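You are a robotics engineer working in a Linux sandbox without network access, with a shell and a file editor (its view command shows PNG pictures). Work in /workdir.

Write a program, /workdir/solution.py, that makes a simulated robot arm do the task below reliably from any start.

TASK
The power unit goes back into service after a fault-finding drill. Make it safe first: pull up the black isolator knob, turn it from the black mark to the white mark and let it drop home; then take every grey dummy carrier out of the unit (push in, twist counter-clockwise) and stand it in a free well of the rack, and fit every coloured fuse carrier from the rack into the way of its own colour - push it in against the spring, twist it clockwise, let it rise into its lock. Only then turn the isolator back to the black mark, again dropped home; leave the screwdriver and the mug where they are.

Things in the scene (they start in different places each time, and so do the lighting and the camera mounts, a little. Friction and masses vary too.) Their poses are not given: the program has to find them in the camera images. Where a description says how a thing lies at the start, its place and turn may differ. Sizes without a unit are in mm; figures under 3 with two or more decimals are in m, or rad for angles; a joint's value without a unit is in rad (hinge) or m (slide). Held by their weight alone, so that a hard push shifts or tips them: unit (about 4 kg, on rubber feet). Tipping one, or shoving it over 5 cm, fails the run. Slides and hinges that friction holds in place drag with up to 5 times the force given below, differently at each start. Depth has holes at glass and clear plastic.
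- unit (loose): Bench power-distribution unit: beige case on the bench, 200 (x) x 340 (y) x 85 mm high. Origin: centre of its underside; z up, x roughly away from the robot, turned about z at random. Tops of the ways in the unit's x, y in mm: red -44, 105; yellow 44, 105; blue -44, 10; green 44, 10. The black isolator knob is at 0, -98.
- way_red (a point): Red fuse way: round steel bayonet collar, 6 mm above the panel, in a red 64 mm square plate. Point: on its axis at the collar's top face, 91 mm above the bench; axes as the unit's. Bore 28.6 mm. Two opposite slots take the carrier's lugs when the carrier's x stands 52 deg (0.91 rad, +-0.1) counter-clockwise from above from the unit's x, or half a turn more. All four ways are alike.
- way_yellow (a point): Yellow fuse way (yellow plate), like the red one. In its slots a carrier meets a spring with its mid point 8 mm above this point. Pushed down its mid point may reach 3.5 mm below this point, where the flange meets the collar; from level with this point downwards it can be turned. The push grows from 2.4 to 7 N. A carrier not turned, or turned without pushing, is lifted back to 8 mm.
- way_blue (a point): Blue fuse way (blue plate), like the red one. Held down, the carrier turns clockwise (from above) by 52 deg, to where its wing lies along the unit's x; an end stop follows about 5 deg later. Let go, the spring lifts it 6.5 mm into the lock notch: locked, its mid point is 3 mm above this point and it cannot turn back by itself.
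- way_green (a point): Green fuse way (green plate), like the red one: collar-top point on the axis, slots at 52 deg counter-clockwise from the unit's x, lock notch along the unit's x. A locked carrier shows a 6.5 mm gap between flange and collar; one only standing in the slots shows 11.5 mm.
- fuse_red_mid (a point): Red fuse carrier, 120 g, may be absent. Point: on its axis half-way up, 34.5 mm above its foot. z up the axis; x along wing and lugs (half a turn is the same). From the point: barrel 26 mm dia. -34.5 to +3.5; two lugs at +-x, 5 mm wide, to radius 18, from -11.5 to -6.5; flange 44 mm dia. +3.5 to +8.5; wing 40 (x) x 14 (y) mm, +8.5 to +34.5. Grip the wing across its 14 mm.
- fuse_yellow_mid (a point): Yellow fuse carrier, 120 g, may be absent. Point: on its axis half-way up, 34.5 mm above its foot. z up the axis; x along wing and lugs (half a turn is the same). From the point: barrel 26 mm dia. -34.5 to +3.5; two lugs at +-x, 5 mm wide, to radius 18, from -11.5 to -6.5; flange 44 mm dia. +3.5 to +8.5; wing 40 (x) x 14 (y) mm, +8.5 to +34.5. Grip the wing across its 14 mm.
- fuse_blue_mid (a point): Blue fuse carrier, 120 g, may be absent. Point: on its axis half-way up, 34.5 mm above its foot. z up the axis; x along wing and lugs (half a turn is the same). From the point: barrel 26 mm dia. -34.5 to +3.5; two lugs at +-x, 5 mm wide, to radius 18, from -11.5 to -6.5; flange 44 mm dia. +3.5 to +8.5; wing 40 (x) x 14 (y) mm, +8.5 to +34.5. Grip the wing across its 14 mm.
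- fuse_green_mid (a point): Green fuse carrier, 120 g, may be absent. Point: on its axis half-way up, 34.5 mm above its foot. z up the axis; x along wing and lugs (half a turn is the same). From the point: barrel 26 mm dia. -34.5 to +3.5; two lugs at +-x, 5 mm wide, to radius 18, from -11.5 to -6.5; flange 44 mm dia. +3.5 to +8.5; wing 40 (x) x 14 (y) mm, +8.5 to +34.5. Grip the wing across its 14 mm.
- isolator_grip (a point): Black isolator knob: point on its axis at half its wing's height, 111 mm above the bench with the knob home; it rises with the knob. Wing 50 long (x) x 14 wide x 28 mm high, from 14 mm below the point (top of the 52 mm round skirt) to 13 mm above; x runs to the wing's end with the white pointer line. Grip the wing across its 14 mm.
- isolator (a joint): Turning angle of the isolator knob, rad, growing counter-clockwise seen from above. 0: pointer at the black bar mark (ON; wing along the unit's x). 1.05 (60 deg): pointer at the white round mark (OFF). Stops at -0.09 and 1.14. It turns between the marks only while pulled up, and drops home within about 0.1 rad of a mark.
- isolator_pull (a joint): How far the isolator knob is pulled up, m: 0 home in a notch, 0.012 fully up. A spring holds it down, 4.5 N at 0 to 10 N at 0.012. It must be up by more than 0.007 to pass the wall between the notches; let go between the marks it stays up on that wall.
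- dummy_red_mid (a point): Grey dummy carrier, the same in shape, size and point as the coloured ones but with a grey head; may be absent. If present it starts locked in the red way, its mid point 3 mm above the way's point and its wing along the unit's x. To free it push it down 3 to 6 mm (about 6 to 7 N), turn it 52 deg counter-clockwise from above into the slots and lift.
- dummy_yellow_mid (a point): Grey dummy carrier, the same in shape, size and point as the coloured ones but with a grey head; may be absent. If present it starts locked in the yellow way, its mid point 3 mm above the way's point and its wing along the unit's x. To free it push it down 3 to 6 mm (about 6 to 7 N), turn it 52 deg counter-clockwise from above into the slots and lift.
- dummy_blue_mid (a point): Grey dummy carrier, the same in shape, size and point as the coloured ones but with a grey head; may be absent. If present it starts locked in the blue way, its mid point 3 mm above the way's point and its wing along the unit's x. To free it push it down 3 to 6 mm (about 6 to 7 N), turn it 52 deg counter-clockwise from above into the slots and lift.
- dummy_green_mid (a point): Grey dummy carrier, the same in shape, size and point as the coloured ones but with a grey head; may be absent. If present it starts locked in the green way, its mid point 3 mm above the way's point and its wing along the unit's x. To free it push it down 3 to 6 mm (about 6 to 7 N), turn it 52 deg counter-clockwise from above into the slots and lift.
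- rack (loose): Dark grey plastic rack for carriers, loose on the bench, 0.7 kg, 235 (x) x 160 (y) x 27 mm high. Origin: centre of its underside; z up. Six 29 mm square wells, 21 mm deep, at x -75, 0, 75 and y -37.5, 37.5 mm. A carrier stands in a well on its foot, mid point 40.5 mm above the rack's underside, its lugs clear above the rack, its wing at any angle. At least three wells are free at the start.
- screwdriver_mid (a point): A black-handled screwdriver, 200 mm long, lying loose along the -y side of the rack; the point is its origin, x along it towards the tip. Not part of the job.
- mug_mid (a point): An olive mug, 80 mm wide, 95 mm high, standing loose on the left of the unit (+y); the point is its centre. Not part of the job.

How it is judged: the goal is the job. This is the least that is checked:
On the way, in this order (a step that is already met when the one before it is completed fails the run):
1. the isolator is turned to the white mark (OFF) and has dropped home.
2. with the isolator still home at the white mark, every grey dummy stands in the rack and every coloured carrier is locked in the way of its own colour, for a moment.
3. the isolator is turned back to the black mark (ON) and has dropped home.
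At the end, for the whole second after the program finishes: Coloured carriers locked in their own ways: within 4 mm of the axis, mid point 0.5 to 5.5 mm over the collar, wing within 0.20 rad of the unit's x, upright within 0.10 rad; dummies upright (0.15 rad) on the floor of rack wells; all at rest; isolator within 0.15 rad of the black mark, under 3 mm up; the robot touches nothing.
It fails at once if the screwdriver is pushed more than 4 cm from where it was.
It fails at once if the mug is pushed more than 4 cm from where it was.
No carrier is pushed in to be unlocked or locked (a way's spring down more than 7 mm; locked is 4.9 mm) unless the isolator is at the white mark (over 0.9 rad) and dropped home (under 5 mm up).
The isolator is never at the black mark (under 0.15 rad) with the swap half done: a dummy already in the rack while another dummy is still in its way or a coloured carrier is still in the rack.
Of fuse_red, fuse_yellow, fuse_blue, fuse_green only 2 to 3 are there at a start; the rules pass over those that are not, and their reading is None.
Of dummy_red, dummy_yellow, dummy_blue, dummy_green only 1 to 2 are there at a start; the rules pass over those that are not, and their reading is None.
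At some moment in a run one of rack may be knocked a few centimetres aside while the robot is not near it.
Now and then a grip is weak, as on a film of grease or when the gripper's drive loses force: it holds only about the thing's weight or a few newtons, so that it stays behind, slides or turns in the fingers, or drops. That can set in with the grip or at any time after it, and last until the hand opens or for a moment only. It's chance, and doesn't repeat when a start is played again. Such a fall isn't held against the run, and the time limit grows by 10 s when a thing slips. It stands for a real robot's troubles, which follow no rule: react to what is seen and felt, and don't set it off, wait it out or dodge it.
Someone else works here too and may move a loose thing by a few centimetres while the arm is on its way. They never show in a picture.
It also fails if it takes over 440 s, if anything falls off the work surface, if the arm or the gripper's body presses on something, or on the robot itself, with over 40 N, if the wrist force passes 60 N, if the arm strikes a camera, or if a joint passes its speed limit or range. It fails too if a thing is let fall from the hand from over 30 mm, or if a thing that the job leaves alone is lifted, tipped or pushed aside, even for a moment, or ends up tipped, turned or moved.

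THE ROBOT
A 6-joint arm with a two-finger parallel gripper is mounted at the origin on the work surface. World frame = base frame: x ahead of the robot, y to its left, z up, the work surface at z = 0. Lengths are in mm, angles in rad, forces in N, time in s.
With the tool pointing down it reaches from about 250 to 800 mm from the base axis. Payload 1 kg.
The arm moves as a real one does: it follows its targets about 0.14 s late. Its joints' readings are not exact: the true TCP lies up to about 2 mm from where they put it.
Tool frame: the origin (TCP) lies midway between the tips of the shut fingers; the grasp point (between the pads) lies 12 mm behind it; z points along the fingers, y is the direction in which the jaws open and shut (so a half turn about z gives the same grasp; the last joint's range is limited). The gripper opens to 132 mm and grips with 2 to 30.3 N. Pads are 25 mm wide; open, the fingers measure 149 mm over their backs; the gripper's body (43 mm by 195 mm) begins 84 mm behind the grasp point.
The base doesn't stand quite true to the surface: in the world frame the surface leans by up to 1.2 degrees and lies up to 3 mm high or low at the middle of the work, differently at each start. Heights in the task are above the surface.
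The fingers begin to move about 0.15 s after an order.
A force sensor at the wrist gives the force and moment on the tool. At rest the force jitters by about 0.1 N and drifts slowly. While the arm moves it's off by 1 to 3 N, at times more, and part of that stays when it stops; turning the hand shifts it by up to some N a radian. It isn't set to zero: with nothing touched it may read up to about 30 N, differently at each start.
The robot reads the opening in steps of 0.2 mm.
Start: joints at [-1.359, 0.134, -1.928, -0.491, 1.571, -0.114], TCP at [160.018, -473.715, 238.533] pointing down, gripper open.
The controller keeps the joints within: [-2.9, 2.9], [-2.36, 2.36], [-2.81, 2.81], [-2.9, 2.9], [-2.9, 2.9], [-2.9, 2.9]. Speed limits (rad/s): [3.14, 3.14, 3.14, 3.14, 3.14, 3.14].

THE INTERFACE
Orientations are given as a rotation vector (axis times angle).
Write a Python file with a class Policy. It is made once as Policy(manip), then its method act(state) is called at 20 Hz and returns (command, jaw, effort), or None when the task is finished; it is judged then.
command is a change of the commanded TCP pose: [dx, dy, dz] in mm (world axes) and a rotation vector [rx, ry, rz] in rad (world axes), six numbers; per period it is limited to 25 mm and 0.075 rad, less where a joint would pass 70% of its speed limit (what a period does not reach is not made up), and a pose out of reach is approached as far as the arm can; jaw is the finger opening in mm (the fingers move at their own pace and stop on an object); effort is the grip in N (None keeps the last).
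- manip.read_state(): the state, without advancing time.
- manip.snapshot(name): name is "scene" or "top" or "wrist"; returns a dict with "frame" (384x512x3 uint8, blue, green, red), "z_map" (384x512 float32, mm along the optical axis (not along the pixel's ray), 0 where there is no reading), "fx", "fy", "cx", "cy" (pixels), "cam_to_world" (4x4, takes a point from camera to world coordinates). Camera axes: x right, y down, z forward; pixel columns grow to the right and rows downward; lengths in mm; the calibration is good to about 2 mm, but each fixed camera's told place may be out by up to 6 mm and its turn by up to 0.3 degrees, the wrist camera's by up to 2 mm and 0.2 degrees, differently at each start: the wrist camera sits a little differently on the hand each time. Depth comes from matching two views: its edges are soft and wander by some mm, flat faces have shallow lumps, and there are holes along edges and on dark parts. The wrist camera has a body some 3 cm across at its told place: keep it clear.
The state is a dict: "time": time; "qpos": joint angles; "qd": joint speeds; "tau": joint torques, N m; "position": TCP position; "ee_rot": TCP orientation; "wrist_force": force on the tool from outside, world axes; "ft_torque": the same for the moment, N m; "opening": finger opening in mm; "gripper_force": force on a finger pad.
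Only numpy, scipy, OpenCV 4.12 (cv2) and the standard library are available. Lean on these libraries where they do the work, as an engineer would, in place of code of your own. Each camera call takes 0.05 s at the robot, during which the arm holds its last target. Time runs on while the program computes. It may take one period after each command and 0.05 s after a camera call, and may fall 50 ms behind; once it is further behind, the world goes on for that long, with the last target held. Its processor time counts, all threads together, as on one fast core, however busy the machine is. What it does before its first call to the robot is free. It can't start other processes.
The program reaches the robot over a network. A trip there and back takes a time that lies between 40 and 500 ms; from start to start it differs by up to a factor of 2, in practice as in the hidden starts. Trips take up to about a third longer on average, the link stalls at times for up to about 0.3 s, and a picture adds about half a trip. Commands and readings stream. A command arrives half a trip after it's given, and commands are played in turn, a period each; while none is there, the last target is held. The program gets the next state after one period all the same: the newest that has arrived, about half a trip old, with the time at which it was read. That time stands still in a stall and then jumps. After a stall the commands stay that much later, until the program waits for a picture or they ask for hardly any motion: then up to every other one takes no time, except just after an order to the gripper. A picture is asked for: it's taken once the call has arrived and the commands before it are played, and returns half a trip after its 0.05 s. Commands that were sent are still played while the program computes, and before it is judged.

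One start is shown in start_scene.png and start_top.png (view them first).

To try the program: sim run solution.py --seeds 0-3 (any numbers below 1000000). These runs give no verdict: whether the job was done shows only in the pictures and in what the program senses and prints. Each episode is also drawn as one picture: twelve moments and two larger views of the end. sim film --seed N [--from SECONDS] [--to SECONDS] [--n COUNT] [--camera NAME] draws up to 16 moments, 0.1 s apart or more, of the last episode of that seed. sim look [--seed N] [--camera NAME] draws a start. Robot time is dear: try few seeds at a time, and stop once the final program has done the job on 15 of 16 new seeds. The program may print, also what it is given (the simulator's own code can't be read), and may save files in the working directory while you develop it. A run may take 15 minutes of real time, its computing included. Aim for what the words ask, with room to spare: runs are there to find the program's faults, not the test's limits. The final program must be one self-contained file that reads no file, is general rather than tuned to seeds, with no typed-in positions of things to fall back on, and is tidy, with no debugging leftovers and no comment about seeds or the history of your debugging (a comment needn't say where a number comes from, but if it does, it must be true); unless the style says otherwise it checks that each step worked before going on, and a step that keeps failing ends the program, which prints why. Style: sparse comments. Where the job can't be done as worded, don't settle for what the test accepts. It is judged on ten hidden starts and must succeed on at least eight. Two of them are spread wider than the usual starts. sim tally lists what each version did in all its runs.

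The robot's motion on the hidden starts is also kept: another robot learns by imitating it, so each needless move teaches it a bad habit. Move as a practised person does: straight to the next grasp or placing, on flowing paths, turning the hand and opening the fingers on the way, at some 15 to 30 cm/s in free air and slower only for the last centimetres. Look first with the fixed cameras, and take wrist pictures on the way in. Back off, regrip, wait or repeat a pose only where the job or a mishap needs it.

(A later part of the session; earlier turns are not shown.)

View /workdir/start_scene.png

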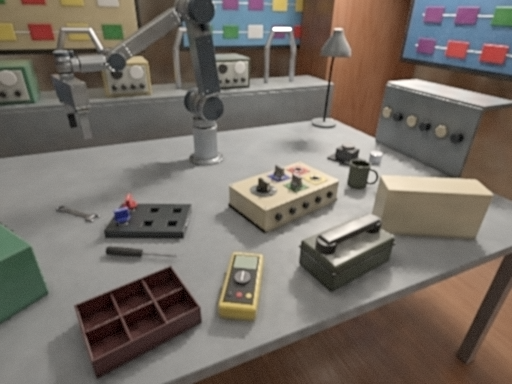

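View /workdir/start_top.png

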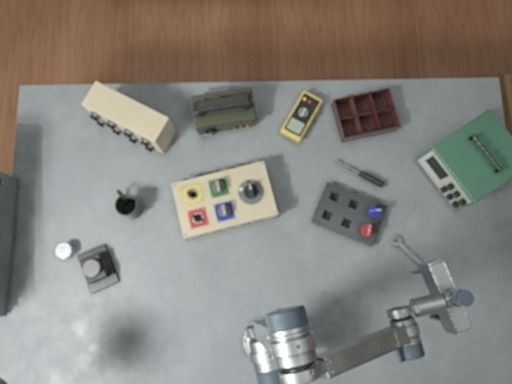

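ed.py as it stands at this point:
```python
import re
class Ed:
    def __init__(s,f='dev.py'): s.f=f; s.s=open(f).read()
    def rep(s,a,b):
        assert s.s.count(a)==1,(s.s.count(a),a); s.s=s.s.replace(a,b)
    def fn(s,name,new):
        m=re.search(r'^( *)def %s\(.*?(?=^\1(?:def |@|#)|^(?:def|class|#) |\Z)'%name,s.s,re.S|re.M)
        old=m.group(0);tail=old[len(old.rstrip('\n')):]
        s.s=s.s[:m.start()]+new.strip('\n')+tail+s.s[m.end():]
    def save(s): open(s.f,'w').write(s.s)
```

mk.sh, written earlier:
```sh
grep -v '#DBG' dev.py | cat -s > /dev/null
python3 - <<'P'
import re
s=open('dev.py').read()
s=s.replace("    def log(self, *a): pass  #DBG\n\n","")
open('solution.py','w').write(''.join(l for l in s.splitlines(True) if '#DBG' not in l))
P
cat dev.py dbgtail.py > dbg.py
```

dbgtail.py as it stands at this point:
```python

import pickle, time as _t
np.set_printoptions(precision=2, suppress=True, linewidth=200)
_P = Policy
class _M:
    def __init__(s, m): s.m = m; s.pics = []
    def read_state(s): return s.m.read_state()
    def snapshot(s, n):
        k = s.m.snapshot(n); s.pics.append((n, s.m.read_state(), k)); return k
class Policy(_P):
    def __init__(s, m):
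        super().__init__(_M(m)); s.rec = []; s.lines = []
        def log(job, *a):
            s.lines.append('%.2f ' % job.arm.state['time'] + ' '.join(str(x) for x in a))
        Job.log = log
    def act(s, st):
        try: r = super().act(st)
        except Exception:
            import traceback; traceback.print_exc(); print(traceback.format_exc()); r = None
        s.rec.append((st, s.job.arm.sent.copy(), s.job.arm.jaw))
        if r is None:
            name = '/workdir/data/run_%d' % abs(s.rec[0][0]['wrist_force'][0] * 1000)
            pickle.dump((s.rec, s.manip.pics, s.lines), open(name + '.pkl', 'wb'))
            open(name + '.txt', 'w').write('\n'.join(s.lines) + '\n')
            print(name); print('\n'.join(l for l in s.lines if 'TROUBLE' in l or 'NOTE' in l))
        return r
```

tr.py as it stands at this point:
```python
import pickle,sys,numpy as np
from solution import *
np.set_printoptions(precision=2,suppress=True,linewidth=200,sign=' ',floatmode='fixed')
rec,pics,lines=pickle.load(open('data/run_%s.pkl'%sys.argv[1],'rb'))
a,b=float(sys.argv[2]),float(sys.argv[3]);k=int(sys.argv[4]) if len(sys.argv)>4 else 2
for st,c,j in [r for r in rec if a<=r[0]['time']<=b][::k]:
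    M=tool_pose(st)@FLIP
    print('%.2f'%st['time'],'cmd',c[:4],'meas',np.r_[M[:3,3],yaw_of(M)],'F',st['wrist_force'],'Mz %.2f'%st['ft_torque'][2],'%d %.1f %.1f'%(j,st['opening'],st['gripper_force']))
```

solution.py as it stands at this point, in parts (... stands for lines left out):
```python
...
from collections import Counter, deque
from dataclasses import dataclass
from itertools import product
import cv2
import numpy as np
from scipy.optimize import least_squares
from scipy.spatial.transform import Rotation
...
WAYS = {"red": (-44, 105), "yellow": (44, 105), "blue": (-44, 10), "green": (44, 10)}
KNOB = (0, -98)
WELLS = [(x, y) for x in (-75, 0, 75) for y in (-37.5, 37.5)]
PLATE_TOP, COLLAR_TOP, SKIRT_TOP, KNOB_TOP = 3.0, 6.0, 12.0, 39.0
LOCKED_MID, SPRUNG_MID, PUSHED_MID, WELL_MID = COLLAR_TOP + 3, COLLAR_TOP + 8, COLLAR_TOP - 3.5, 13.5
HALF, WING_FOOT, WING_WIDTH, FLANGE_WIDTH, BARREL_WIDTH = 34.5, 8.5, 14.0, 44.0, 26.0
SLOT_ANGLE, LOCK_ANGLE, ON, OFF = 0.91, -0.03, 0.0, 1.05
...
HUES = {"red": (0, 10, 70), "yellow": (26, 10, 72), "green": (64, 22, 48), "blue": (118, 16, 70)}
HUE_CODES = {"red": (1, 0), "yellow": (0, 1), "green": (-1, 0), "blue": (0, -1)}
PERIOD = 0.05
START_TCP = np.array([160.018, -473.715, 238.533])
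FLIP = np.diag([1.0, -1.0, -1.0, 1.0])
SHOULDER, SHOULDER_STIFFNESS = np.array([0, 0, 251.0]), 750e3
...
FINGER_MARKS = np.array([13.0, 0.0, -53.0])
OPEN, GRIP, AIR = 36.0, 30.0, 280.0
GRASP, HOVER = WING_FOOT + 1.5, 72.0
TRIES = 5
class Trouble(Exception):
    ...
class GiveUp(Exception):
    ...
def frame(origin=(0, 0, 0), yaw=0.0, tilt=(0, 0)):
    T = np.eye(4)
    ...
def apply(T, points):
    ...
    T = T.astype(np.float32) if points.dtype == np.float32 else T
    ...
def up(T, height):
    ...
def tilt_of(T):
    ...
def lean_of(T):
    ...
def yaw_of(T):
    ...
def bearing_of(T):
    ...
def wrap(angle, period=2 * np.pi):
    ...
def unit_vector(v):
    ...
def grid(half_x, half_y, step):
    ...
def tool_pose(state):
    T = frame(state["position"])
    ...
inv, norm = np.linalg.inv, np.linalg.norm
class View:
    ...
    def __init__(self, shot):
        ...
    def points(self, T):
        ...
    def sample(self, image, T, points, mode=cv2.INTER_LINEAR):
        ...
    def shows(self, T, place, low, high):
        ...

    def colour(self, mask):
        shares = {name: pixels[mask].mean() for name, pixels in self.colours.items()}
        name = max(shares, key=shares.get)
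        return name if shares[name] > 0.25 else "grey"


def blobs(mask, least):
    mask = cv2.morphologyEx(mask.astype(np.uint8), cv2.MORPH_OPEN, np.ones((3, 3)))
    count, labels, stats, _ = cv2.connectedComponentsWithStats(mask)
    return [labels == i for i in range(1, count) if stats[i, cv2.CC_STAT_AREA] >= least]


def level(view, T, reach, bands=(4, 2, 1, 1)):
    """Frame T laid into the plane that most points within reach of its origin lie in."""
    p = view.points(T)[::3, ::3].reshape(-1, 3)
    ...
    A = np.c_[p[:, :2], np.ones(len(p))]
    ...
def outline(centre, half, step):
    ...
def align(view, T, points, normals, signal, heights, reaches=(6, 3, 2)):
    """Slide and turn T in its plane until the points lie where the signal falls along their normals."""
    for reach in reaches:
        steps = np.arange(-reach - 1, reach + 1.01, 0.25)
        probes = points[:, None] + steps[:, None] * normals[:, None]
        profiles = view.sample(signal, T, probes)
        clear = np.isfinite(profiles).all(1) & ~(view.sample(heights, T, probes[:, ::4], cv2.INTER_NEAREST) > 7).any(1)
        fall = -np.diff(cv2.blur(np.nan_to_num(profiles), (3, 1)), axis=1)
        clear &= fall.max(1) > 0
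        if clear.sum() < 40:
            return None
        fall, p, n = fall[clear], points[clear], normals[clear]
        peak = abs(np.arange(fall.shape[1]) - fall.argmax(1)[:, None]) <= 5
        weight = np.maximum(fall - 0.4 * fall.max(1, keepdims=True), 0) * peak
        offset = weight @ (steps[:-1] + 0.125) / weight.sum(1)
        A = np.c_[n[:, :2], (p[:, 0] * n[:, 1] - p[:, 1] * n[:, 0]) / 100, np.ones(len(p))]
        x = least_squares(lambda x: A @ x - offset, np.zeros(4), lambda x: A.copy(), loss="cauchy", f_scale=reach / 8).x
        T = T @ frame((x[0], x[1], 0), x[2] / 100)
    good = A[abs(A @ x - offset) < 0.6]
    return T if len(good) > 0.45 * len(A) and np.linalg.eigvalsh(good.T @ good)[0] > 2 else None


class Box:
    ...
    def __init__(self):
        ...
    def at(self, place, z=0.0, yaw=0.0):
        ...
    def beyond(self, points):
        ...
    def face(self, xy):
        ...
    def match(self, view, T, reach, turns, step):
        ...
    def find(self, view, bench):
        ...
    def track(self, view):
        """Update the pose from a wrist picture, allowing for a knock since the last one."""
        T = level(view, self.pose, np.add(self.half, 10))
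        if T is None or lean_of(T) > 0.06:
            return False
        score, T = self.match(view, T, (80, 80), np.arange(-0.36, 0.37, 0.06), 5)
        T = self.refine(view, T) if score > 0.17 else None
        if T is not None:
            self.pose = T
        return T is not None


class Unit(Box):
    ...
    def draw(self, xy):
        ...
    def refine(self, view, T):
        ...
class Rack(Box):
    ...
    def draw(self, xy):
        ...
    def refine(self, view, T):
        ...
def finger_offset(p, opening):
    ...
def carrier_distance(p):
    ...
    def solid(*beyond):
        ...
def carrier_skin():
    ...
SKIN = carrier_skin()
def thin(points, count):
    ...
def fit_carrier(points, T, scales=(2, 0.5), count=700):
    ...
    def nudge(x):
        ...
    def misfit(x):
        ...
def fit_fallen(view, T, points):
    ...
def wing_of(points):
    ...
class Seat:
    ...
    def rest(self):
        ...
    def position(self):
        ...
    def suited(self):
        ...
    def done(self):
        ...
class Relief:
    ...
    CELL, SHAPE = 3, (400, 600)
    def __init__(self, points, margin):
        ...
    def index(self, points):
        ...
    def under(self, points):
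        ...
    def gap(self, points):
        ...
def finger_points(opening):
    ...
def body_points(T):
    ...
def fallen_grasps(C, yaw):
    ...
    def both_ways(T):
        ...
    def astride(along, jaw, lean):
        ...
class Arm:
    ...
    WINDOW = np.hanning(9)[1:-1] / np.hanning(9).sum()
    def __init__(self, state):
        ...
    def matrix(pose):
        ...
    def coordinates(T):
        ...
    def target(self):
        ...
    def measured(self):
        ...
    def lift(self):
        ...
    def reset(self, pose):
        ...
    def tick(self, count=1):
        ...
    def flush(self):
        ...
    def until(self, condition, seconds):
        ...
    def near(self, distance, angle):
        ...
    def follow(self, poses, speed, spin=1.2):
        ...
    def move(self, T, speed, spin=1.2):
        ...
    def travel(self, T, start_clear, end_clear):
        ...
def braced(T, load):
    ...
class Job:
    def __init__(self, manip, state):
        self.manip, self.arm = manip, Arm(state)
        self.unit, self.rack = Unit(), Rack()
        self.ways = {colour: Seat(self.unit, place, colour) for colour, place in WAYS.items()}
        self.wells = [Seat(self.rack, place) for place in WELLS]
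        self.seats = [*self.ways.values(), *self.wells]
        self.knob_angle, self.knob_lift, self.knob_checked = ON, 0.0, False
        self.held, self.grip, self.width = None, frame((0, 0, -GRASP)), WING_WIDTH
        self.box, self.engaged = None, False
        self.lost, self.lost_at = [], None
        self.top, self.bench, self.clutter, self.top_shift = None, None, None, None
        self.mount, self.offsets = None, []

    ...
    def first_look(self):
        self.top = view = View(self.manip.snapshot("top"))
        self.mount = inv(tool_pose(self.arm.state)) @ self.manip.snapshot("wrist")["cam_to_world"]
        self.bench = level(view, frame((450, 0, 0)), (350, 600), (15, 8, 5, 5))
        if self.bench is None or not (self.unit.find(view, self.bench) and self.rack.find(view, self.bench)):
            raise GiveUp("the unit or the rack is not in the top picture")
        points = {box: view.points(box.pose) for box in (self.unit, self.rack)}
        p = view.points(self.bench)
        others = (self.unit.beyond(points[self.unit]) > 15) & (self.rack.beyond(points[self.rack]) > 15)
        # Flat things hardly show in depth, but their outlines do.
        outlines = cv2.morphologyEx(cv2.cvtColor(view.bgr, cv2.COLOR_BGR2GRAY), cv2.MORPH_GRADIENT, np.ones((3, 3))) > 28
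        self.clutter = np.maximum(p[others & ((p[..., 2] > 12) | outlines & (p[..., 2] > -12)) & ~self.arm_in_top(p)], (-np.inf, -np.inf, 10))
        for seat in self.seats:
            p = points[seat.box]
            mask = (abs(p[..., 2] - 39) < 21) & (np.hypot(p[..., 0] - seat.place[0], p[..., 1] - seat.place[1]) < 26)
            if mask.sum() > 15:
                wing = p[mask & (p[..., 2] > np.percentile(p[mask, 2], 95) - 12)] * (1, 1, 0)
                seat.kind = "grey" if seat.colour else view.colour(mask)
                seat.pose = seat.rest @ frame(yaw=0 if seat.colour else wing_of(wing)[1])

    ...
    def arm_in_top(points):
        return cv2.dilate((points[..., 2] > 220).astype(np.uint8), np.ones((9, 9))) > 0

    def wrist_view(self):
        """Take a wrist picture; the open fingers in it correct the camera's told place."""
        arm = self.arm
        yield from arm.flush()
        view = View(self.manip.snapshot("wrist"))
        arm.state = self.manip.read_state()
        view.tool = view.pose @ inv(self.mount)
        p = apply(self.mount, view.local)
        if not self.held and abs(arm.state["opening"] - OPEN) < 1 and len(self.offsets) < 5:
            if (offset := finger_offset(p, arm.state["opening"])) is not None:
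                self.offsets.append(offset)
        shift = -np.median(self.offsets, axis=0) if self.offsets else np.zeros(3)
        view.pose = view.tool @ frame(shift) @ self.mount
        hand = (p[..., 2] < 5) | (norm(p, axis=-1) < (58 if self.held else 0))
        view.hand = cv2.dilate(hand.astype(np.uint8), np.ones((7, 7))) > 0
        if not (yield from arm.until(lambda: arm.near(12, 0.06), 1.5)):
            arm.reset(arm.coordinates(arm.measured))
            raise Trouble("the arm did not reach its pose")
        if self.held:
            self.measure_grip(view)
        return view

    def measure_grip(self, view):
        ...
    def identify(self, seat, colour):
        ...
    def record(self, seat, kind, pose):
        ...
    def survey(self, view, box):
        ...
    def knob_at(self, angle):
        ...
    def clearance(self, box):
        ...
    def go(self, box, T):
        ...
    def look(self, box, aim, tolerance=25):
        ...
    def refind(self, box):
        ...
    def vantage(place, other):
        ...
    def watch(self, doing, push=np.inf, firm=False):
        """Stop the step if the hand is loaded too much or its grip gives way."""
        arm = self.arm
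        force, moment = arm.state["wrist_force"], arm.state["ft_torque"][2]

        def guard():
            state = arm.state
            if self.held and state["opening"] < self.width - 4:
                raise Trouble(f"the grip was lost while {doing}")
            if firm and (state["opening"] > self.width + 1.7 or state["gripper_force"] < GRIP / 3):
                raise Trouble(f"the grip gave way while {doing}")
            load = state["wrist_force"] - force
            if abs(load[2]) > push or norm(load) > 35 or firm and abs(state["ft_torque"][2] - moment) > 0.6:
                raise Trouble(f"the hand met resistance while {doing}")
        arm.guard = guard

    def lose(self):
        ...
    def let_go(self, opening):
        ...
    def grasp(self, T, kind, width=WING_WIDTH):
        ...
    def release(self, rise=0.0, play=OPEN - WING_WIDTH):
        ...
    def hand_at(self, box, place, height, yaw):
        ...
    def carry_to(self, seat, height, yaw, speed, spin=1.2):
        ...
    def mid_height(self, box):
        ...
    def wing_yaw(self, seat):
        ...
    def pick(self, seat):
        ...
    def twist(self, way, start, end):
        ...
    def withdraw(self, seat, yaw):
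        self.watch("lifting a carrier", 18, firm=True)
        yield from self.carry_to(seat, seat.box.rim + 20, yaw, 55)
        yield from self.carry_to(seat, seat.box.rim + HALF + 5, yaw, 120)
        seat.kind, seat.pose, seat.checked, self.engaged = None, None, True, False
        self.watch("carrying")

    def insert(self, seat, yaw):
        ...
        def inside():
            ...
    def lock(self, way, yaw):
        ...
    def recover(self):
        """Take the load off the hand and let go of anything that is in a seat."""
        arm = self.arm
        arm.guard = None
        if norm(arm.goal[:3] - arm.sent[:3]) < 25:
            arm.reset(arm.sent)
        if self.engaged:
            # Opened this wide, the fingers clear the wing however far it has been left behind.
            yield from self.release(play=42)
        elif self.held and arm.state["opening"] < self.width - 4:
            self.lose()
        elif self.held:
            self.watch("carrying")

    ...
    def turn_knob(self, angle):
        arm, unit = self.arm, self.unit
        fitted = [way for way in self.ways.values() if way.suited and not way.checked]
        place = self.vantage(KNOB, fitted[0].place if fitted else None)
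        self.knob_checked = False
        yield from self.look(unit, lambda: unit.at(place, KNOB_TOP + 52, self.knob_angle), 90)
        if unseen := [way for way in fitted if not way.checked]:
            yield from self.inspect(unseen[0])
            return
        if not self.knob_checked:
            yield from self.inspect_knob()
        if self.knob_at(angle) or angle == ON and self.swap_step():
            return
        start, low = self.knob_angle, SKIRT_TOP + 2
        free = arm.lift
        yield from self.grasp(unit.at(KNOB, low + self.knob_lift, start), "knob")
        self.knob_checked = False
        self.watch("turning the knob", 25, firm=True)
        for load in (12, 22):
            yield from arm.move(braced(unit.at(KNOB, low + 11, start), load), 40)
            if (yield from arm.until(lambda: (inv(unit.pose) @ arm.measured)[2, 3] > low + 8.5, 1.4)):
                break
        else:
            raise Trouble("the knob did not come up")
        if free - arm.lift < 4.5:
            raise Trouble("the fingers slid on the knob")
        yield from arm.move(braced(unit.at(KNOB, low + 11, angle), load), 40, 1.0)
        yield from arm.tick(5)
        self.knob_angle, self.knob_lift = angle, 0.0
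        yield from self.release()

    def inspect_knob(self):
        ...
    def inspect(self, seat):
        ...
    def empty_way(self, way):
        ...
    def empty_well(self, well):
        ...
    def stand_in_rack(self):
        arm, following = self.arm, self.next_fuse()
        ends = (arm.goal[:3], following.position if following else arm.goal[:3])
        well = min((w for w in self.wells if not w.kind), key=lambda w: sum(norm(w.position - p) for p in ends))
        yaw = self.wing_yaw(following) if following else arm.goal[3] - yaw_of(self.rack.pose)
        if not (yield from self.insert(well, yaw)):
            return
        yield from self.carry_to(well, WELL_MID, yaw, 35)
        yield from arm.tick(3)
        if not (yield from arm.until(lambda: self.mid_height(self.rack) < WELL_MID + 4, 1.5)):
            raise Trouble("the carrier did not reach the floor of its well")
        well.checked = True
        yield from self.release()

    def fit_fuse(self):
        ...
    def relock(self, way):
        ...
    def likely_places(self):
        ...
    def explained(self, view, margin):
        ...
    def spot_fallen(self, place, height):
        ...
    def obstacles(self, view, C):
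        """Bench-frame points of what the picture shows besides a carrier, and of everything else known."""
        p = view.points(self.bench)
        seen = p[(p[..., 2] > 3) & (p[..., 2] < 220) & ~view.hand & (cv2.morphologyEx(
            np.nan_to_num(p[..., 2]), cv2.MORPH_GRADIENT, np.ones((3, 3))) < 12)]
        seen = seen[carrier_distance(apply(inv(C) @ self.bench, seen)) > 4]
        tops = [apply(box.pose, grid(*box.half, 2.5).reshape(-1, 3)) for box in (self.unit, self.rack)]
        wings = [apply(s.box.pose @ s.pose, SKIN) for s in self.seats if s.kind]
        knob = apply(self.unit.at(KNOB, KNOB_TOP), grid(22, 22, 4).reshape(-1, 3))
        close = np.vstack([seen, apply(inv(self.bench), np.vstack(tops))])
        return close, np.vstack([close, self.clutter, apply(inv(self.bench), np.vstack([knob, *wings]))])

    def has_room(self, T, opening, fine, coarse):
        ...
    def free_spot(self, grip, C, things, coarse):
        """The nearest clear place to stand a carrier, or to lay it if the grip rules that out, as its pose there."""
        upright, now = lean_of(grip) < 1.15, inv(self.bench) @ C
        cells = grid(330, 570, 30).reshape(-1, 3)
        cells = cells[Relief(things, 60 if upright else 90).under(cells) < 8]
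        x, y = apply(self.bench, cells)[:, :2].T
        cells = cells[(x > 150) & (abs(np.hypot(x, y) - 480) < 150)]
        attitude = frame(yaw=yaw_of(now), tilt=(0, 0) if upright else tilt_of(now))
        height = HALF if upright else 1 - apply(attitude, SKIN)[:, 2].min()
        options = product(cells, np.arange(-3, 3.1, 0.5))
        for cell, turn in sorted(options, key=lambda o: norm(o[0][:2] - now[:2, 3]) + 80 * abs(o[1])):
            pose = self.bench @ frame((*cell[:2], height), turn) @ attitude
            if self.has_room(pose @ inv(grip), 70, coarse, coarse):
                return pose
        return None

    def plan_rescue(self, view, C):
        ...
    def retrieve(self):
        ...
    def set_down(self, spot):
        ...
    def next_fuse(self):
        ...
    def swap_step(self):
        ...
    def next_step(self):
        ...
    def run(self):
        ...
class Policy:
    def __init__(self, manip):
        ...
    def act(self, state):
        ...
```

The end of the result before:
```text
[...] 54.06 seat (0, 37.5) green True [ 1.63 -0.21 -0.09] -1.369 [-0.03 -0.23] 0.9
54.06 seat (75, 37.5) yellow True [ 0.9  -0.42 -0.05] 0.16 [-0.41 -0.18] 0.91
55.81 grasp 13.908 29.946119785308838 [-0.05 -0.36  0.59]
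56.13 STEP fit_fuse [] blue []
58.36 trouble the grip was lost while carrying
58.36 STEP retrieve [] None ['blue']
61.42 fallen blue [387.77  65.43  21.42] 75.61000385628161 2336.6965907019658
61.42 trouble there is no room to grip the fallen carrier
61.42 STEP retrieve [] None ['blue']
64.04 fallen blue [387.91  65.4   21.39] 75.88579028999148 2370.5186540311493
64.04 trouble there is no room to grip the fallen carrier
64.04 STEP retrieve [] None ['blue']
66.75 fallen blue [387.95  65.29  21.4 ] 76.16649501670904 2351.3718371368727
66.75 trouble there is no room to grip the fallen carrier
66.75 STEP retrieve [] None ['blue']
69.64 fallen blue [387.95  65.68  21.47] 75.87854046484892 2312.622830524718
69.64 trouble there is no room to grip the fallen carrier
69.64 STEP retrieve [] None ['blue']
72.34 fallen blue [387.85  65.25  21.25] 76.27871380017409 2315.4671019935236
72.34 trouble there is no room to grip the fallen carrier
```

```bash
cd /workdir; python3 - <<'E'
s=open('dbgtail.py').read()
s=s.replace("pickle.dump((s.rec, s.manip.pics, s.lines), open(name + '.pkl', 'wb'))","pickle.dump((s.rec, s.manip.pics[:40], s.lines), open(name + '.pkl', 'wb'))")
open('dbgtail.py','w').write(s)
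E
cat > rp.py <<'E'
import pickle,sys,numpy as np
import dev
np.set_printoptions(precision=2,suppress=True,linewidth=200)
class M:
    def __init__(s,pics): s.p=list(pics);s.st=None
    def snapshot(s,n):
        m,s.st,k=s.p.pop(0);assert m==n,(m,n);return k
    def read_state(s): return s.st
def replay(name,verbose=False):
    rec,pics,lines=pickle.load(open('data/run_%s.pkl'%name,'rb'))
    P=dev.Policy(M(pics))
    if verbose: dev.Job.log=lambda j,*a:print('%.2f'%j.arm.state['time'],*a)
    for st,c,j in rec:
        if P.act(st) is None:break
    return P
E
cat > t4.py <<'E'
from rp import *
from dev import *
old=Job.plan_rescue
def pr(self,view,C):
    if self.arm.state['time']<60: return old(self,view,C)
    close, things = self.obstacles(view, C)
    fine, coarse = Relief(close, 2), Relief(things, 18)
    for T,w in fallen_grasps(C,self.arm.goal[3]):
        b=body_points(T)
        if b is None: continue
        ok=all(self.has_room(up(T, back), w + 9, fine, coarse) for back in (0, 20, 40, 60))
        print(w,'%.2f %.2f'%(lean_of(T),yaw_of(T)),'%.1f %.1f'%(coarse.gap(apply(inv(self.bench), b)),fine.gap(apply(inv(self.bench) @ T, finger_points(w+9)))),ok, ok and self.free_spot(inv(T)@C,C,things,coarse) is not None)
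    im=cv2.applyColorMap(np.clip(np.hstack([fine.cells[150:300,220:380],coarse.cells[150:300,220:380]])*2,0,255).astype('u1'),cv2.COLORMAP_JET)
    cv2.imwrite('a.png',cv2.resize(im[::-1],None,fx=4,fy=4,interpolation=0));sys.exit()
Job.plan_rescue=pr
replay('2743')
E
python3 t4.py; python3 - <<'E'
import pickle,glob,numpy as np
np.set_printoptions(precision=0,suppress=True,linewidth=200)
for f in sorted(glob.glob('/workdir/data/run_*.pkl')):
    try: rec,pics,lines=pickle.load(open(f,'rb'))
    except Exception: continue
    S=[r[0] for r in rec];o=[]
    for i in range(5,len(S)-3):
        if S[i]['gripper_force']>20 and S[i-1]['gripper_force']<=20: o.append(S[i+2]['wrist_force']-S[i-4]['wrist_force'])
    print(f[-9:],*o)
E
```

View /workdir/a.png

```bash
cd /workdir; sh mk.sh; sim run dbg.py --seeds 8; tail -12 data/run_199.txt
```

```text
17.8 s: the grip was lost while carrying
52.4 s: the grip gave way while lifting a carrier
58.4 s: the grip was lost while carrying
44.0 0.70 -1.21 -54.9 -56.6 False False
44.0 0.70 1.93 -54.9 -56.6 False False
44.0 0.90 -1.21 -70.3 -61.8 False False
44.0 0.90 1.93 -70.3 -61.8 False False
44.0 0.50 -1.21 -41.5 -56.2 False False
44.0 0.50 1.93 -41.5 -56.2 False False
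44.0 0.30 -1.21 -30.7 -42.8 False False
44.0 0.30 1.93 -30.7 -42.8 False False
44.0 0.00 -1.21 16.7 9.3 True False
44.0 0.00 1.93 16.7 9.3 True False
44.0 0.30 -1.21 21.7 7.1 True False
44.0 0.30 1.93 21.7 7.1 True False
44.0 0.75 -1.03 -85.1 -70.7 False False
44.0 0.75 2.11 -85.1 -70.7 False False
44.0 0.93 -0.99 -99.8 -75.0 False False
44.0 0.93 2.15 -99.8 -75.0 False False
44.0 0.57 -1.06 -72.3 -62.5 False False
44.0 0.57 2.08 -72.3 -62.5 False False
44.0 0.41 -1.09 -62.0 -63.0 False False
44.0 0.41 2.05 -62.0 -63.0 False False
44.0 0.29 -1.13 -51.9 -34.6 False False
44.0 0.29 2.01 -51.9 -34.6 False False
44.0 0.41 -1.18 -22.3 1.1 False False
44.0 0.41 1.96 -22.3 1.1 False False
44.0 0.75 -1.40 -28.9 -44.6 False False
44.0 0.75 1.74 -28.9 -44.6 False False
44.0 0.93 1.71 -43.7 -52.0 False False
44.0 0.93 -1.43 -43.7 -52.0 False False
44.0 0.57 -1.37 -16.0 -31.1 False False
44.0 0.57 1.78 -16.0 -31.1 False False
44.0 0.41 -1.34 -5.6 -6.3 False False
44.0 0.41 1.81 -5.6 -6.3 False False
44.0 0.29 -1.29 29.8 0.9 False False
44.0 0.29 1.85 29.8 0.9 False False
44.0 0.41 -1.25 46.3 -1.2 False False
44.0 0.41 1.89 46.3 -1.2 False False
26.0 0.26 -1.21 14.0 -0.9 False False
26.0 0.26 1.93 14.0 -0.9 False False
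26.0 0.39 -1.17 -17.9 -3.1 False False
26.0 0.39 1.97 -17.9 -3.1 False False
26.0 0.39 -1.25 51.8 -6.8 False False
26.0 0.39 1.89 51.8 -6.8 False False
69.0 0.26 0.36 27.6 -62.9 False False
69.0 0.43 0.40 8.9 -66.8 False False
69.0 0.43 0.31 35.2 -59.9 False False
69.0 0.11 0.36 22.4 -69.6 False False
69.0 0.37 0.38 -15.8 -73.7 False False
69.0 0.37 0.34 25.0 -67.3 False False
11527.pkl [-2.  1.  2.] [-1. -0.  2.] [-1. -0.  0.] [1. 0. 1.] [-0.  0.  1.] [-1.  0.  0.] [-0. -0.  0.] [-0. -0.  0.] [-1. -1.  0.] [0. 0. 1.] [-7.  1.  9.]
_1463.pkl [-2.  3.  1.] [-1. -1.  1.] [-0.  0.  0.] [-0.  0.  1.] [-0.  1.  1.] [ 0. -1.  1.]
_2249.pkl [ 2.  3. -1.] [-1. -1.  1.] [-0.  0. -0.] [-0.  1.  0.] [-1. -0.  1.] [-1.  0.  0.] [-0.  1.  0.] [-9.  0. 11.]
_2743.pkl [ 1.  7. -1.] [-0. -0.  1.] [0. 0. 1.] [-0.  0.  1.] [-0.  0. -0.] [ 0. -0.  1.]
n_381.pkl [ 2.  4. -0.] [-1. -0.  1.] [-1.  0.  2.] [-0. -0.  1.] [-0. -0.  0.] [-1. -0.  1.] [-11.  -1.  13.]
_4629.pkl [-2.  1.  2.] [-0.  1.  1.] [-1.  0.  1.] [-0.  1.  1.] [-0. -0.  0.] [-1.  0.  2.]
_5100.pkl [-3.  1.  2.] [-1.  0.  1.] [-1.  0.  2.] [-1.  0.  1.] [-1.  0.  3.] [-0. -2.  1.] [-0.  1.  1.] [-1.  1.  0.] [-0.  0.  0.] [-12.   1.  15.]
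_5126.pkl [-1.  1.  1.] [-1. -1.  1.] [ 0. -0.  0.] [-1. -0. -0.] [-0. -0.  1.] [-0.  0.  0.] [-0.  0.  1.] [-0.  0.  1.] [-1.  0.  1.] [-0. -0.  1.] [-0.  0.  1.] [-10.   1.  13.] [-1.  1.  2.]
```

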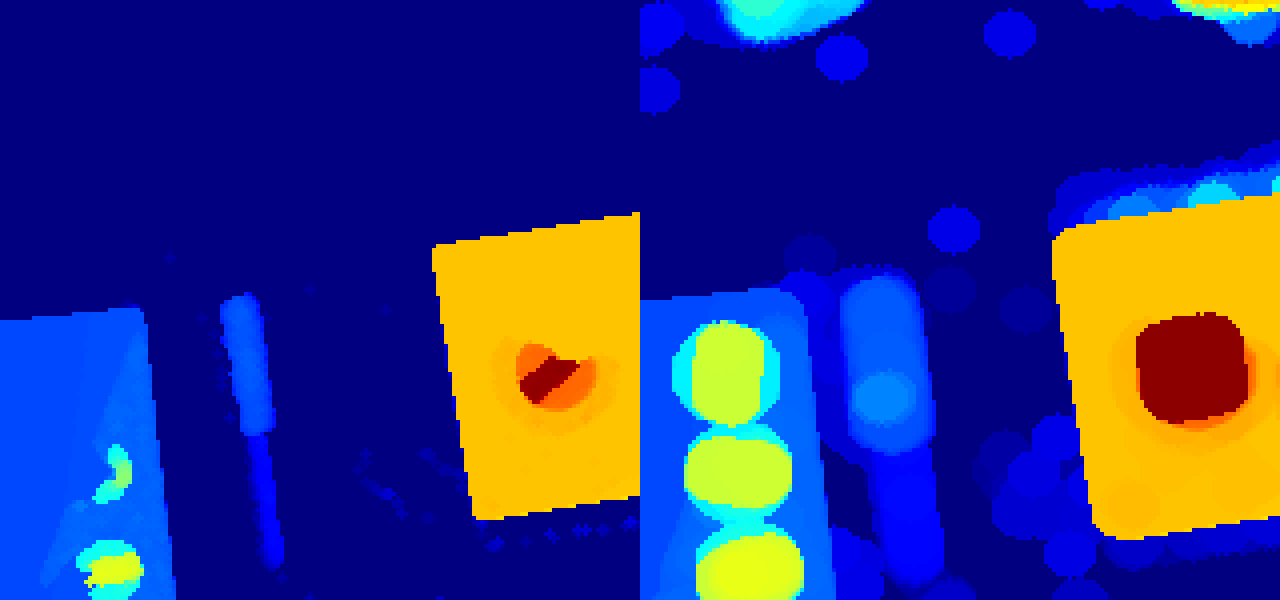

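```text
seed 8: ran (74.91 s, 1.7 s of it while the program computed)
  peaks (forces smoothed over 0.04 s; joint_speed as a share of its limit): {'wrist_N': 22.7, 'joint_speed': 0.43}; upsets: ['rack knocked at 27.4 s']
  printed:
    66.3 s: the hand met resistance while turning the knob
    Done: the carriers are swapped and the isolator is on.
    /workdir/data/run_199
seed 8 drawn, picture: /workdir/pics/film_19_8.png
1 run
65.33 grasp 13.908 29.938075840473175 [0.54 0.8  0.27]
66.30 trouble the hand met resistance while turning the knob
66.88 STEP turn_knob [0.0] None []
67.80 track unit [512.95 298.58  84.49] 0.1714 [-6.8   9.14]
67.80 seat blue blue True [-0.88  0.06 -0.19] 0.004 [-0.49 -0.45] 0.89
67.80 knob [ 1.11  2.45 -0.27] 1.0657451018584787
69.48 grasp 13.908 29.967532753944397 [0.14 0.16 0.42]
70.43 pull 8.260987038466855 12
72.37 STEP inspect_knob [] None []
73.33 track unit [512.26 297.72  84.41] 0.1724 [-8.25 10.65]
73.33 seat blue blue True [-0.73 -0.29 -0.24] 0.003 [-0.43 -0.47] 0.92
73.33 knob [ 1.87  0.65 -0.36] -0.01215976172654809
```

```bash
cd /workdir; cat > t5.py <<'E'
import re,pickle,glob,sys,numpy as np
src=open('dev.py').read()
src=src.replace("    good = A[abs(A @ x - offset) < 0.6]\n","    good = A[abs(A @ x - offset) < 0.6]\n    print('   al',len(A),'%.2f'%(len(good)/len(A)),'eig %.1f'%np.linalg.eigvalsh(good.T @ good)[0],'dil %.2f'%x[3],end='')\n")
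src=src.replace("        T = self.refine(view, T) if score","        print('sc %.2f'%score,end='')\n        T = self.refine(view, T) if score")
exec(src)
np.set_printoptions(precision=2,suppress=True,linewidth=200)
for f in sorted(glob.glob('data/run_*.pkl')):
    rec,pics,lines=pickle.load(open(f,'rb'));print(f)
    v=View(pics[0][2]);b=level(v,frame((450,0,0)),(350,600),(15,8,5,5));u=Unit();r=Rack();u.find(v,b);r.find(v,b)
    for n,st,k in pics[2:]:
        if n!='wrist' or r.beyond(apply(inv(r.pose),st['position']))>30: continue
        print('%.0f z%.0f '%(st['time'],st['position'][2]),end='');print(' ',r.track(View(k)))
E
OMP_NUM_THREADS=1 python3 t5.py
```

```text
data/run_11527.pkl
48 z115 sc 0.36   al 179 0.80 eig 31.2 dil -0.10   al 145 0.99 eig 18.4 dil 0.06  True
53 z126 sc 0.40   al 168 0.73 eig 18.4 dil 0.13   al 115 1.00 eig 11.6 dil 0.02  True
100 z114 sc 0.38   al 225 0.89 eig 57.8 dil -0.04   al 201 0.97 eig 44.7 dil 0.06  True
105 z128 sc 0.42   al 209 0.85 eig 35.4 dil -0.08   al 180 0.82 eig 29.2 dil 0.11  True
data/run_1463.pkl
20 z107 sc 0.38   al 224 0.84 eig 43.2 dil 0.11   al 178 0.87 eig 32.5 dil 0.17  True
21 z106 sc 0.38   al 222 0.83 eig 46.6 dil 0.07   al 177 0.86 eig 33.7 dil 0.16  True
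26 z123 sc 0.37   al 158 0.79 eig 18.0 dil 0.07   al 124 0.80 eig 12.1 dil 0.26  True
38 z122 sc 0.33   al 115 0.72 eig 12.5 dil -0.27   al 81 0.51 eig -0.0 dil -28.18  True
50 z122 sc 0.39   al 193 0.76 eig 25.2 dil 0.04   al 134 0.72 eig 11.1 dil 0.19  True
51 z123 sc 0.42   al 195 0.78 eig 24.7 dil 0.14   al 139 0.77 eig 15.4 dil 0.21  True
data/run_199.pkl
19 z111 sc 0.37   al 229 0.84 eig 54.6 dil -0.29   al 196 0.66 eig 31.9 dil -0.23  True
24 z127 sc 0.42   al 224 0.81 eig 55.8 dil -0.26   al 203 0.99 eig 64.3 dil -0.21  True
38 z123 sc 0.32   al 121 0.78 eig 10.2 dil -0.37   al 90 0.86 eig 0.0 dil -0.19  True
52 z125 sc 0.30   al 85 0.29 eig -0.0 dil -587.03  False
data/run_2249.pkl
27 z106 sc 0.34   al 130 0.75 eig 7.6 dil -0.10   al 82 0.55 eig 3.8 dil -0.09  True
28 z104 sc 0.31   al 136 0.76 eig 10.0 dil -0.23   al 76 0.80 eig 0.0 dil 1.37  True
33 z117 sc 0.43   al 227 0.85 eig 62.9 dil -0.28   al 204 0.45 eig 17.8 dil -0.21  True
55 z122 sc 0.42   al 174 0.78 eig 22.5 dil -0.25   al 132 1.00 eig 20.3 dil -0.19  True
69 z120 sc 0.48   al 209 0.81 eig 32.6 dil -0.33   al 149 0.89 eig 21.5 dil -0.29  True
data/run_2743.pkl
46 z107 sc 0.30   al 129 0.76 eig 10.1 dil -0.55   al 87 1.00 eig 0.0 dil -2.29  True
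50 z118 sc 0.49   al 257 0.87 eig 75.8 dil -0.30   al 226 0.92 eig 65.8 dil -0.33  True
54 z118 sc 0.48   al 255 0.88 eig 76.7 dil -0.34   al 224 0.91 eig 65.4 dil -0.34  True
data/run_381.pkl
18 z105 sc 0.29   al 156 0.84 eig 13.4 dil -0.14   al 105 0.80 eig 0.0 dil 0.51  True
23 z118 sc 0.42   al 241 0.80 eig 61.6 dil -0.07   al 215 0.87 eig 67.2 dil -0.12  True
27 z121 sc 0.42   al 238 0.82 eig 57.1 dil -0.05   al 212 0.87 eig 58.6 dil -0.14  True
41 z120 sc 0.50   al 263 0.78 eig 68.3 dil -0.11   al 231 0.84 eig 57.4 dil -0.04  True
55 z119 sc 0.48   al 192 0.84 eig 29.1 dil -0.14   al 153 0.73 eig 16.7 dil -0.11  True
data/run_4629.pkl
20 z103 sc 0.39   al 231 0.84 eig 61.3 dil -0.06   al 195 0.94 eig 60.9 dil 0.01  True
25 z117 sc 0.29   al 133 0.81 eig 7.0 dil -0.10   al 111 0.98 eig 0.0 dil 0.05  True
39 z118 sc 0.42   al 232 0.85 eig 67.5 dil 0.04   al 203 0.97 eig 64.7 dil 0.05  True
51 z118 sc 0.34   al 159 0.74 eig 8.1 dil -0.02   al 120 0.98 eig 4.6 dil 0.05  True
data/run_5100.pkl
23 z108 sc 0.43   al 242 0.80 eig 55.2 dil 0.06   al 196 0.79 eig 21.8 dil 0.07  True
25 z116 sc 0.43   al 260 0.86 eig 71.2 dil 0.00   al 204 0.78 eig 25.1 dil 0.07  True
27 z126 sc 0.37   al 224 0.75 eig 19.8 dil -0.03   al 157 0.97 eig 14.0 dil 0.09  True
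28 z124 sc 0.46   al 271 0.86 eig 66.1 dil 0.04   al 220 0.79 eig 21.5 dil 0.05  True
30 z143 sc 0.47   al 272 0.82 eig 67.9 dil 0.03   al 228 0.79 eig 26.8 dil 0.05  True
34 z202 sc 0.46   al 184 0.64 eig 22.9 dil 0.09   al 147 0.79 eig 14.7 dil 0.02  True
74 z109 sc 0.39   al 221 0.89 eig 46.6 dil 0.02   al 164 0.93 eig 18.8 dil 0.06  True
75 z107 sc 0.41   al 258 0.81 eig 63.3 dil 0.06   al 200 0.81 eig 27.7 dil 0.04  True
81 z122 sc 0.31   al 118 0.82 eig 8.7 dil 0.04   al 93 1.00 eig 0.0 dil 0.09  True
95 z123 sc 0.47   al 240 0.87 eig 54.0 dil 0.07   al 200 0.86 eig 48.7 dil 0.04  True
98 z121 sc 0.46   al 229 0.87 eig 51.6 dil 0.07   al 189 0.86 eig 42.6 dil 0.07  True
data/run_5126.pkl
55 z111 sc 0.36   al 155 0.78 eig 18.3 dil 0.09   al 98 0.97 eig 5.7 dil -0.12  True
60 z126 sc 0.42   al 174 0.73 eig 19.2 dil 0.09   al 135 0.97 eig 20.8 dil -0.01  True
122 z124 sc 0.38   al 194 0.85 eig 31.7 dil -0.03   al 151 0.66 eig 9.9 dil 0.26  True
```

```bash
cd /workdir; python3 - <<'E'
from ed import Ed
e=Ed()
e.rep('''        x = least_squares(lambda x: A @ x - offset, np.zeros(4), lambda x: A.copy(), loss="cauchy", f_scale=reach / 8).x
        T = T @ frame((x[0], x[1], 0), x[2] / 100)
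    good = A[abs(A @ x - offset) < 0.6]
    return T if len(good) > 0.45 * len(A) and np.linalg.eigvalsh(good.T @ good)[0] > 2 else None
''','''        B, b = np.vstack([A, prior]), np.r_[offset, np.zeros(len(prior))]
        x = least_squares(lambda x: B @ x - b, np.zeros(4), lambda x: B.copy(), loss="cauchy", f_scale=reach / 8).x
        T = T @ frame((x[0], x[1], 0), x[2] / 100)
    good = A[abs(A @ x - offset) < 0.003 * (view.pose[2, 3] - T[2, 3])]
    firmness = np.linalg.eigvalsh(good.T @ good + prior.T @ prior)[0]
    return T if len(good) > 0.45 * len(A) and firmness > 1.5 else None
''')
e.rep('''    for reach in reaches:
''','''    # The fourth unknown is a swelling of all outlines, drawn towards zero for views that show only one corner.
    prior = np.tile([0, 0, 0, 1.0], (25, 1))
    for reach in reaches:
''')
e.rep('''        ends = (arm.goal[:3], following.position if following else arm.goal[:3])
        well = min((w for w in self.wells if not w.kind), key=lambda w: sum(norm(w.position - p) for p in ends))
        yaw = self.wing_yaw(following) if following else arm.goal[3] - yaw_of(self.rack.pose)
''','''        ends = (arm.goal[:3], following.position if following else arm.goal[:3])
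        yaw = self.wing_yaw(following) if following else arm.goal[3] - yaw_of(self.rack.pose)

        def cost(well):
            # The camera sees little of the rack behind the hand.
            behind = max(0, np.dot(well.place, (np.cos(yaw), np.sin(yaw))) - 30)
            return sum(norm(well.position - p) for p in ends) + 5 * behind
        well = min((w for w in self.wells if not w.kind), key=cost)
''')
e.rep('''        self.clutter = np.maximum(p[others & ((p[..., 2] > 12) | outlines & (p[..., 2] > -12)) & ~self.arm_in_top(p)], (-np.inf, -np.inf, 10))
''','''        things = others & ~self.arm_in_top(p) & (despeckle(p[..., 2] > 12) | outlines & (p[..., 2] > -12))
        self.clutter = np.maximum(p[things], (-np.inf, -np.inf, 10))
''')
e.rep('''def blobs(mask, least):
    mask = cv2.morphologyEx(mask.astype(np.uint8), cv2.MORPH_OPEN, np.ones((3, 3)))
    count, labels, stats, _ = cv2.connectedComponentsWithStats(mask)
''','''def despeckle(mask):
    return cv2.morphologyEx(mask.astype(np.uint8), cv2.MORPH_OPEN, np.ones((3, 3))) > 0


def blobs(mask, least):
    count, labels, stats, _ = cv2.connectedComponentsWithStats(despeckle(mask).astype(np.uint8))
''')
e.rep("return cv2.dilate((points[..., 2] > 220).astype(np.uint8), np.ones((9, 9))) > 0","return cv2.dilate(despeckle(points[..., 2] > 220).astype(np.uint8), np.ones((11, 11))) > 0")
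e.rep('''        seen = p[(p[..., 2] > 3) & (p[..., 2] < 220) & ~view.hand & (cv2.morphologyEx(
            np.nan_to_num(p[..., 2]), cv2.MORPH_GRADIENT, np.ones((3, 3))) < 12)]
        seen = seen[carrier_distance(apply(inv(C) @ self.bench, seen)) > 4]
''','''        steep = cv2.morphologyEx(np.nan_to_num(p[..., 2]), cv2.MORPH_GRADIENT, np.ones((3, 3))) > 12
        seen = p[despeckle((p[..., 2] > 3) & (p[..., 2] < 220)) & ~view.hand & ~steep]
        seen = seen[carrier_distance(apply(inv(C) @ self.bench, seen)) > 5]
''')
e.rep('''            if self.has_room(pose @ inv(grip), 70, coarse, coarse):
                return pose
''','''            following = [T for T, _ in fallen_grasps(pose, 0)[:2]]
            if self.has_room(pose @ inv(grip), 70, coarse, coarse) and any(self.has_room(T, 50, bare, coarse) for T in following):
                return pose
''')
e.rep('''        options = product(cells, np.arange(-3, 3.1, 0.5))
''','''        options, bare = product(cells, np.arange(-3, 3.1, 0.5)), Relief(np.empty((0, 3)), 0)
''')
e.rep("for cell, turn in sorted(options, key=lambda o: norm(o[0][:2] - now[:2, 3]) + 80 * abs(o[1])):","for cell, turn in sorted(options, key=lambda o: norm(o[0][:2] - now[:2, 3]) + 80 * abs(o[1]))[:600]:")
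e.rep('''            following = [T for T, _ in fallen_grasps(pose, 0)[:2]]
            if self.has_room(pose @ inv(grip), 70, coarse, coarse) and any(self.has_room(T, 50, bare, coarse) for T in following):
                return pose
''','''            if self.has_room(pose @ inv(grip), 70, coarse, coarse):
                if any(self.has_room(T, 50, bare, coarse) for T, _ in fallen_grasps(pose, 0)[:2]):
                    return pose
''')
# force zero from free air
e.rep('''        force, moment = arm.state["wrist_force"], arm.state["ft_torque"][2]
''','''        force, moment = self.free_force, arm.state["ft_torque"][2]
''')
e.rep('''        if self.held:
            self.measure_grip(view)
''','''        self.free_force = arm.state["wrist_force"]
        if self.held:
            self.measure_grip(view)
''')
e.rep("        self.mount, self.offsets = None, []\n","        self.mount, self.offsets, self.free_force = None, [], None\n")
e.rep("        free = arm.lift\n","")
e.s=e.s.replace("free - arm.lift","self.free_force[2] - arm.lift")
e.rep('self.watch("lifting a carrier", 18, firm=True)','self.watch("lifting a carrier", 20, firm=True)')
e.save()
E
sed -i "s/^src=src.replace(\"    good = A.*/src=src.replace('    return T if len(good)','    print(\"  al\",len(A),\"%.2f %.1f %.2f\"%(len(good)\/len(A),firmness,x[3]),end=\"\")\\\\n    return T if len(good)')/" t5.py; OMP_NUM_THREADS=1 python3 t5.py | awk '$4<0.36 || /False/ || /z20/'; cat > t4.py <<'E'
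from rp import *
from dev import *
import time
old=Job.plan_rescue
def pr(self,view,C):
    t=time.process_time();r=old(self,view,C);print(self.arm.state['time'],r[1:3],lean_of(r[0]),r[3][:3,3],lean_of(r[3]),time.process_time()-t);sys.exit()
Job.plan_rescue=pr
replay('2743')
E
OMP_NUM_THREADS=1 python3 t4.py
```

```text
data/run_11527.pkl
data/run_1463.pkl
38 z122 sc 0.33  al 114 0.79 19.5 -0.04  al 76 0.51 3.6 -0.00  True
data/run_199.pkl
38 z123 sc 0.32  al 120 0.86 13.0 -0.23  al 90 0.87 1.0 -0.09  True
52 z125 sc 0.30  al 83 0.80 6.4 -0.00  True
data/run_2249.pkl
27 z106 sc 0.34  al 131 0.81 10.8 -0.04  al 83 0.54 5.6 -0.01  True
28 z104 sc 0.31  al 137 0.81 12.5 -0.07  al 79 0.44 0.0 0.03  True
data/run_2743.pkl
46 z107 sc 0.30  al 129 0.76 12.2 -0.10  al 88 1.00 7.1 -0.00  True
data/run_381.pkl
18 z105 sc 0.29  al 156 0.90 16.6 -0.07  al 105 0.85 0.0 0.03  True
data/run_4629.pkl
25 z117 sc 0.29  al 133 0.89 8.1 -0.04  al 111 0.98 0.0 0.03  True
51 z118 sc 0.34  al 159 0.87 10.0 -0.01  al 120 1.00 4.6 0.04  True
data/run_5100.pkl
34 z202 sc 0.46  al 185 0.88 36.3 0.04  al 147 0.79 20.3 0.01  True
81 z122 sc 0.31  al 118 0.85 9.0 0.02  al 94 1.00 0.0 0.07  True
data/run_5126.pkl
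17.8 s: the grip was lost while carrying
20.8 (44.0, 20) 0.3000000000000005 [447.12  27.    35.91] 0.01151793392834902 0.049839090999999947
```

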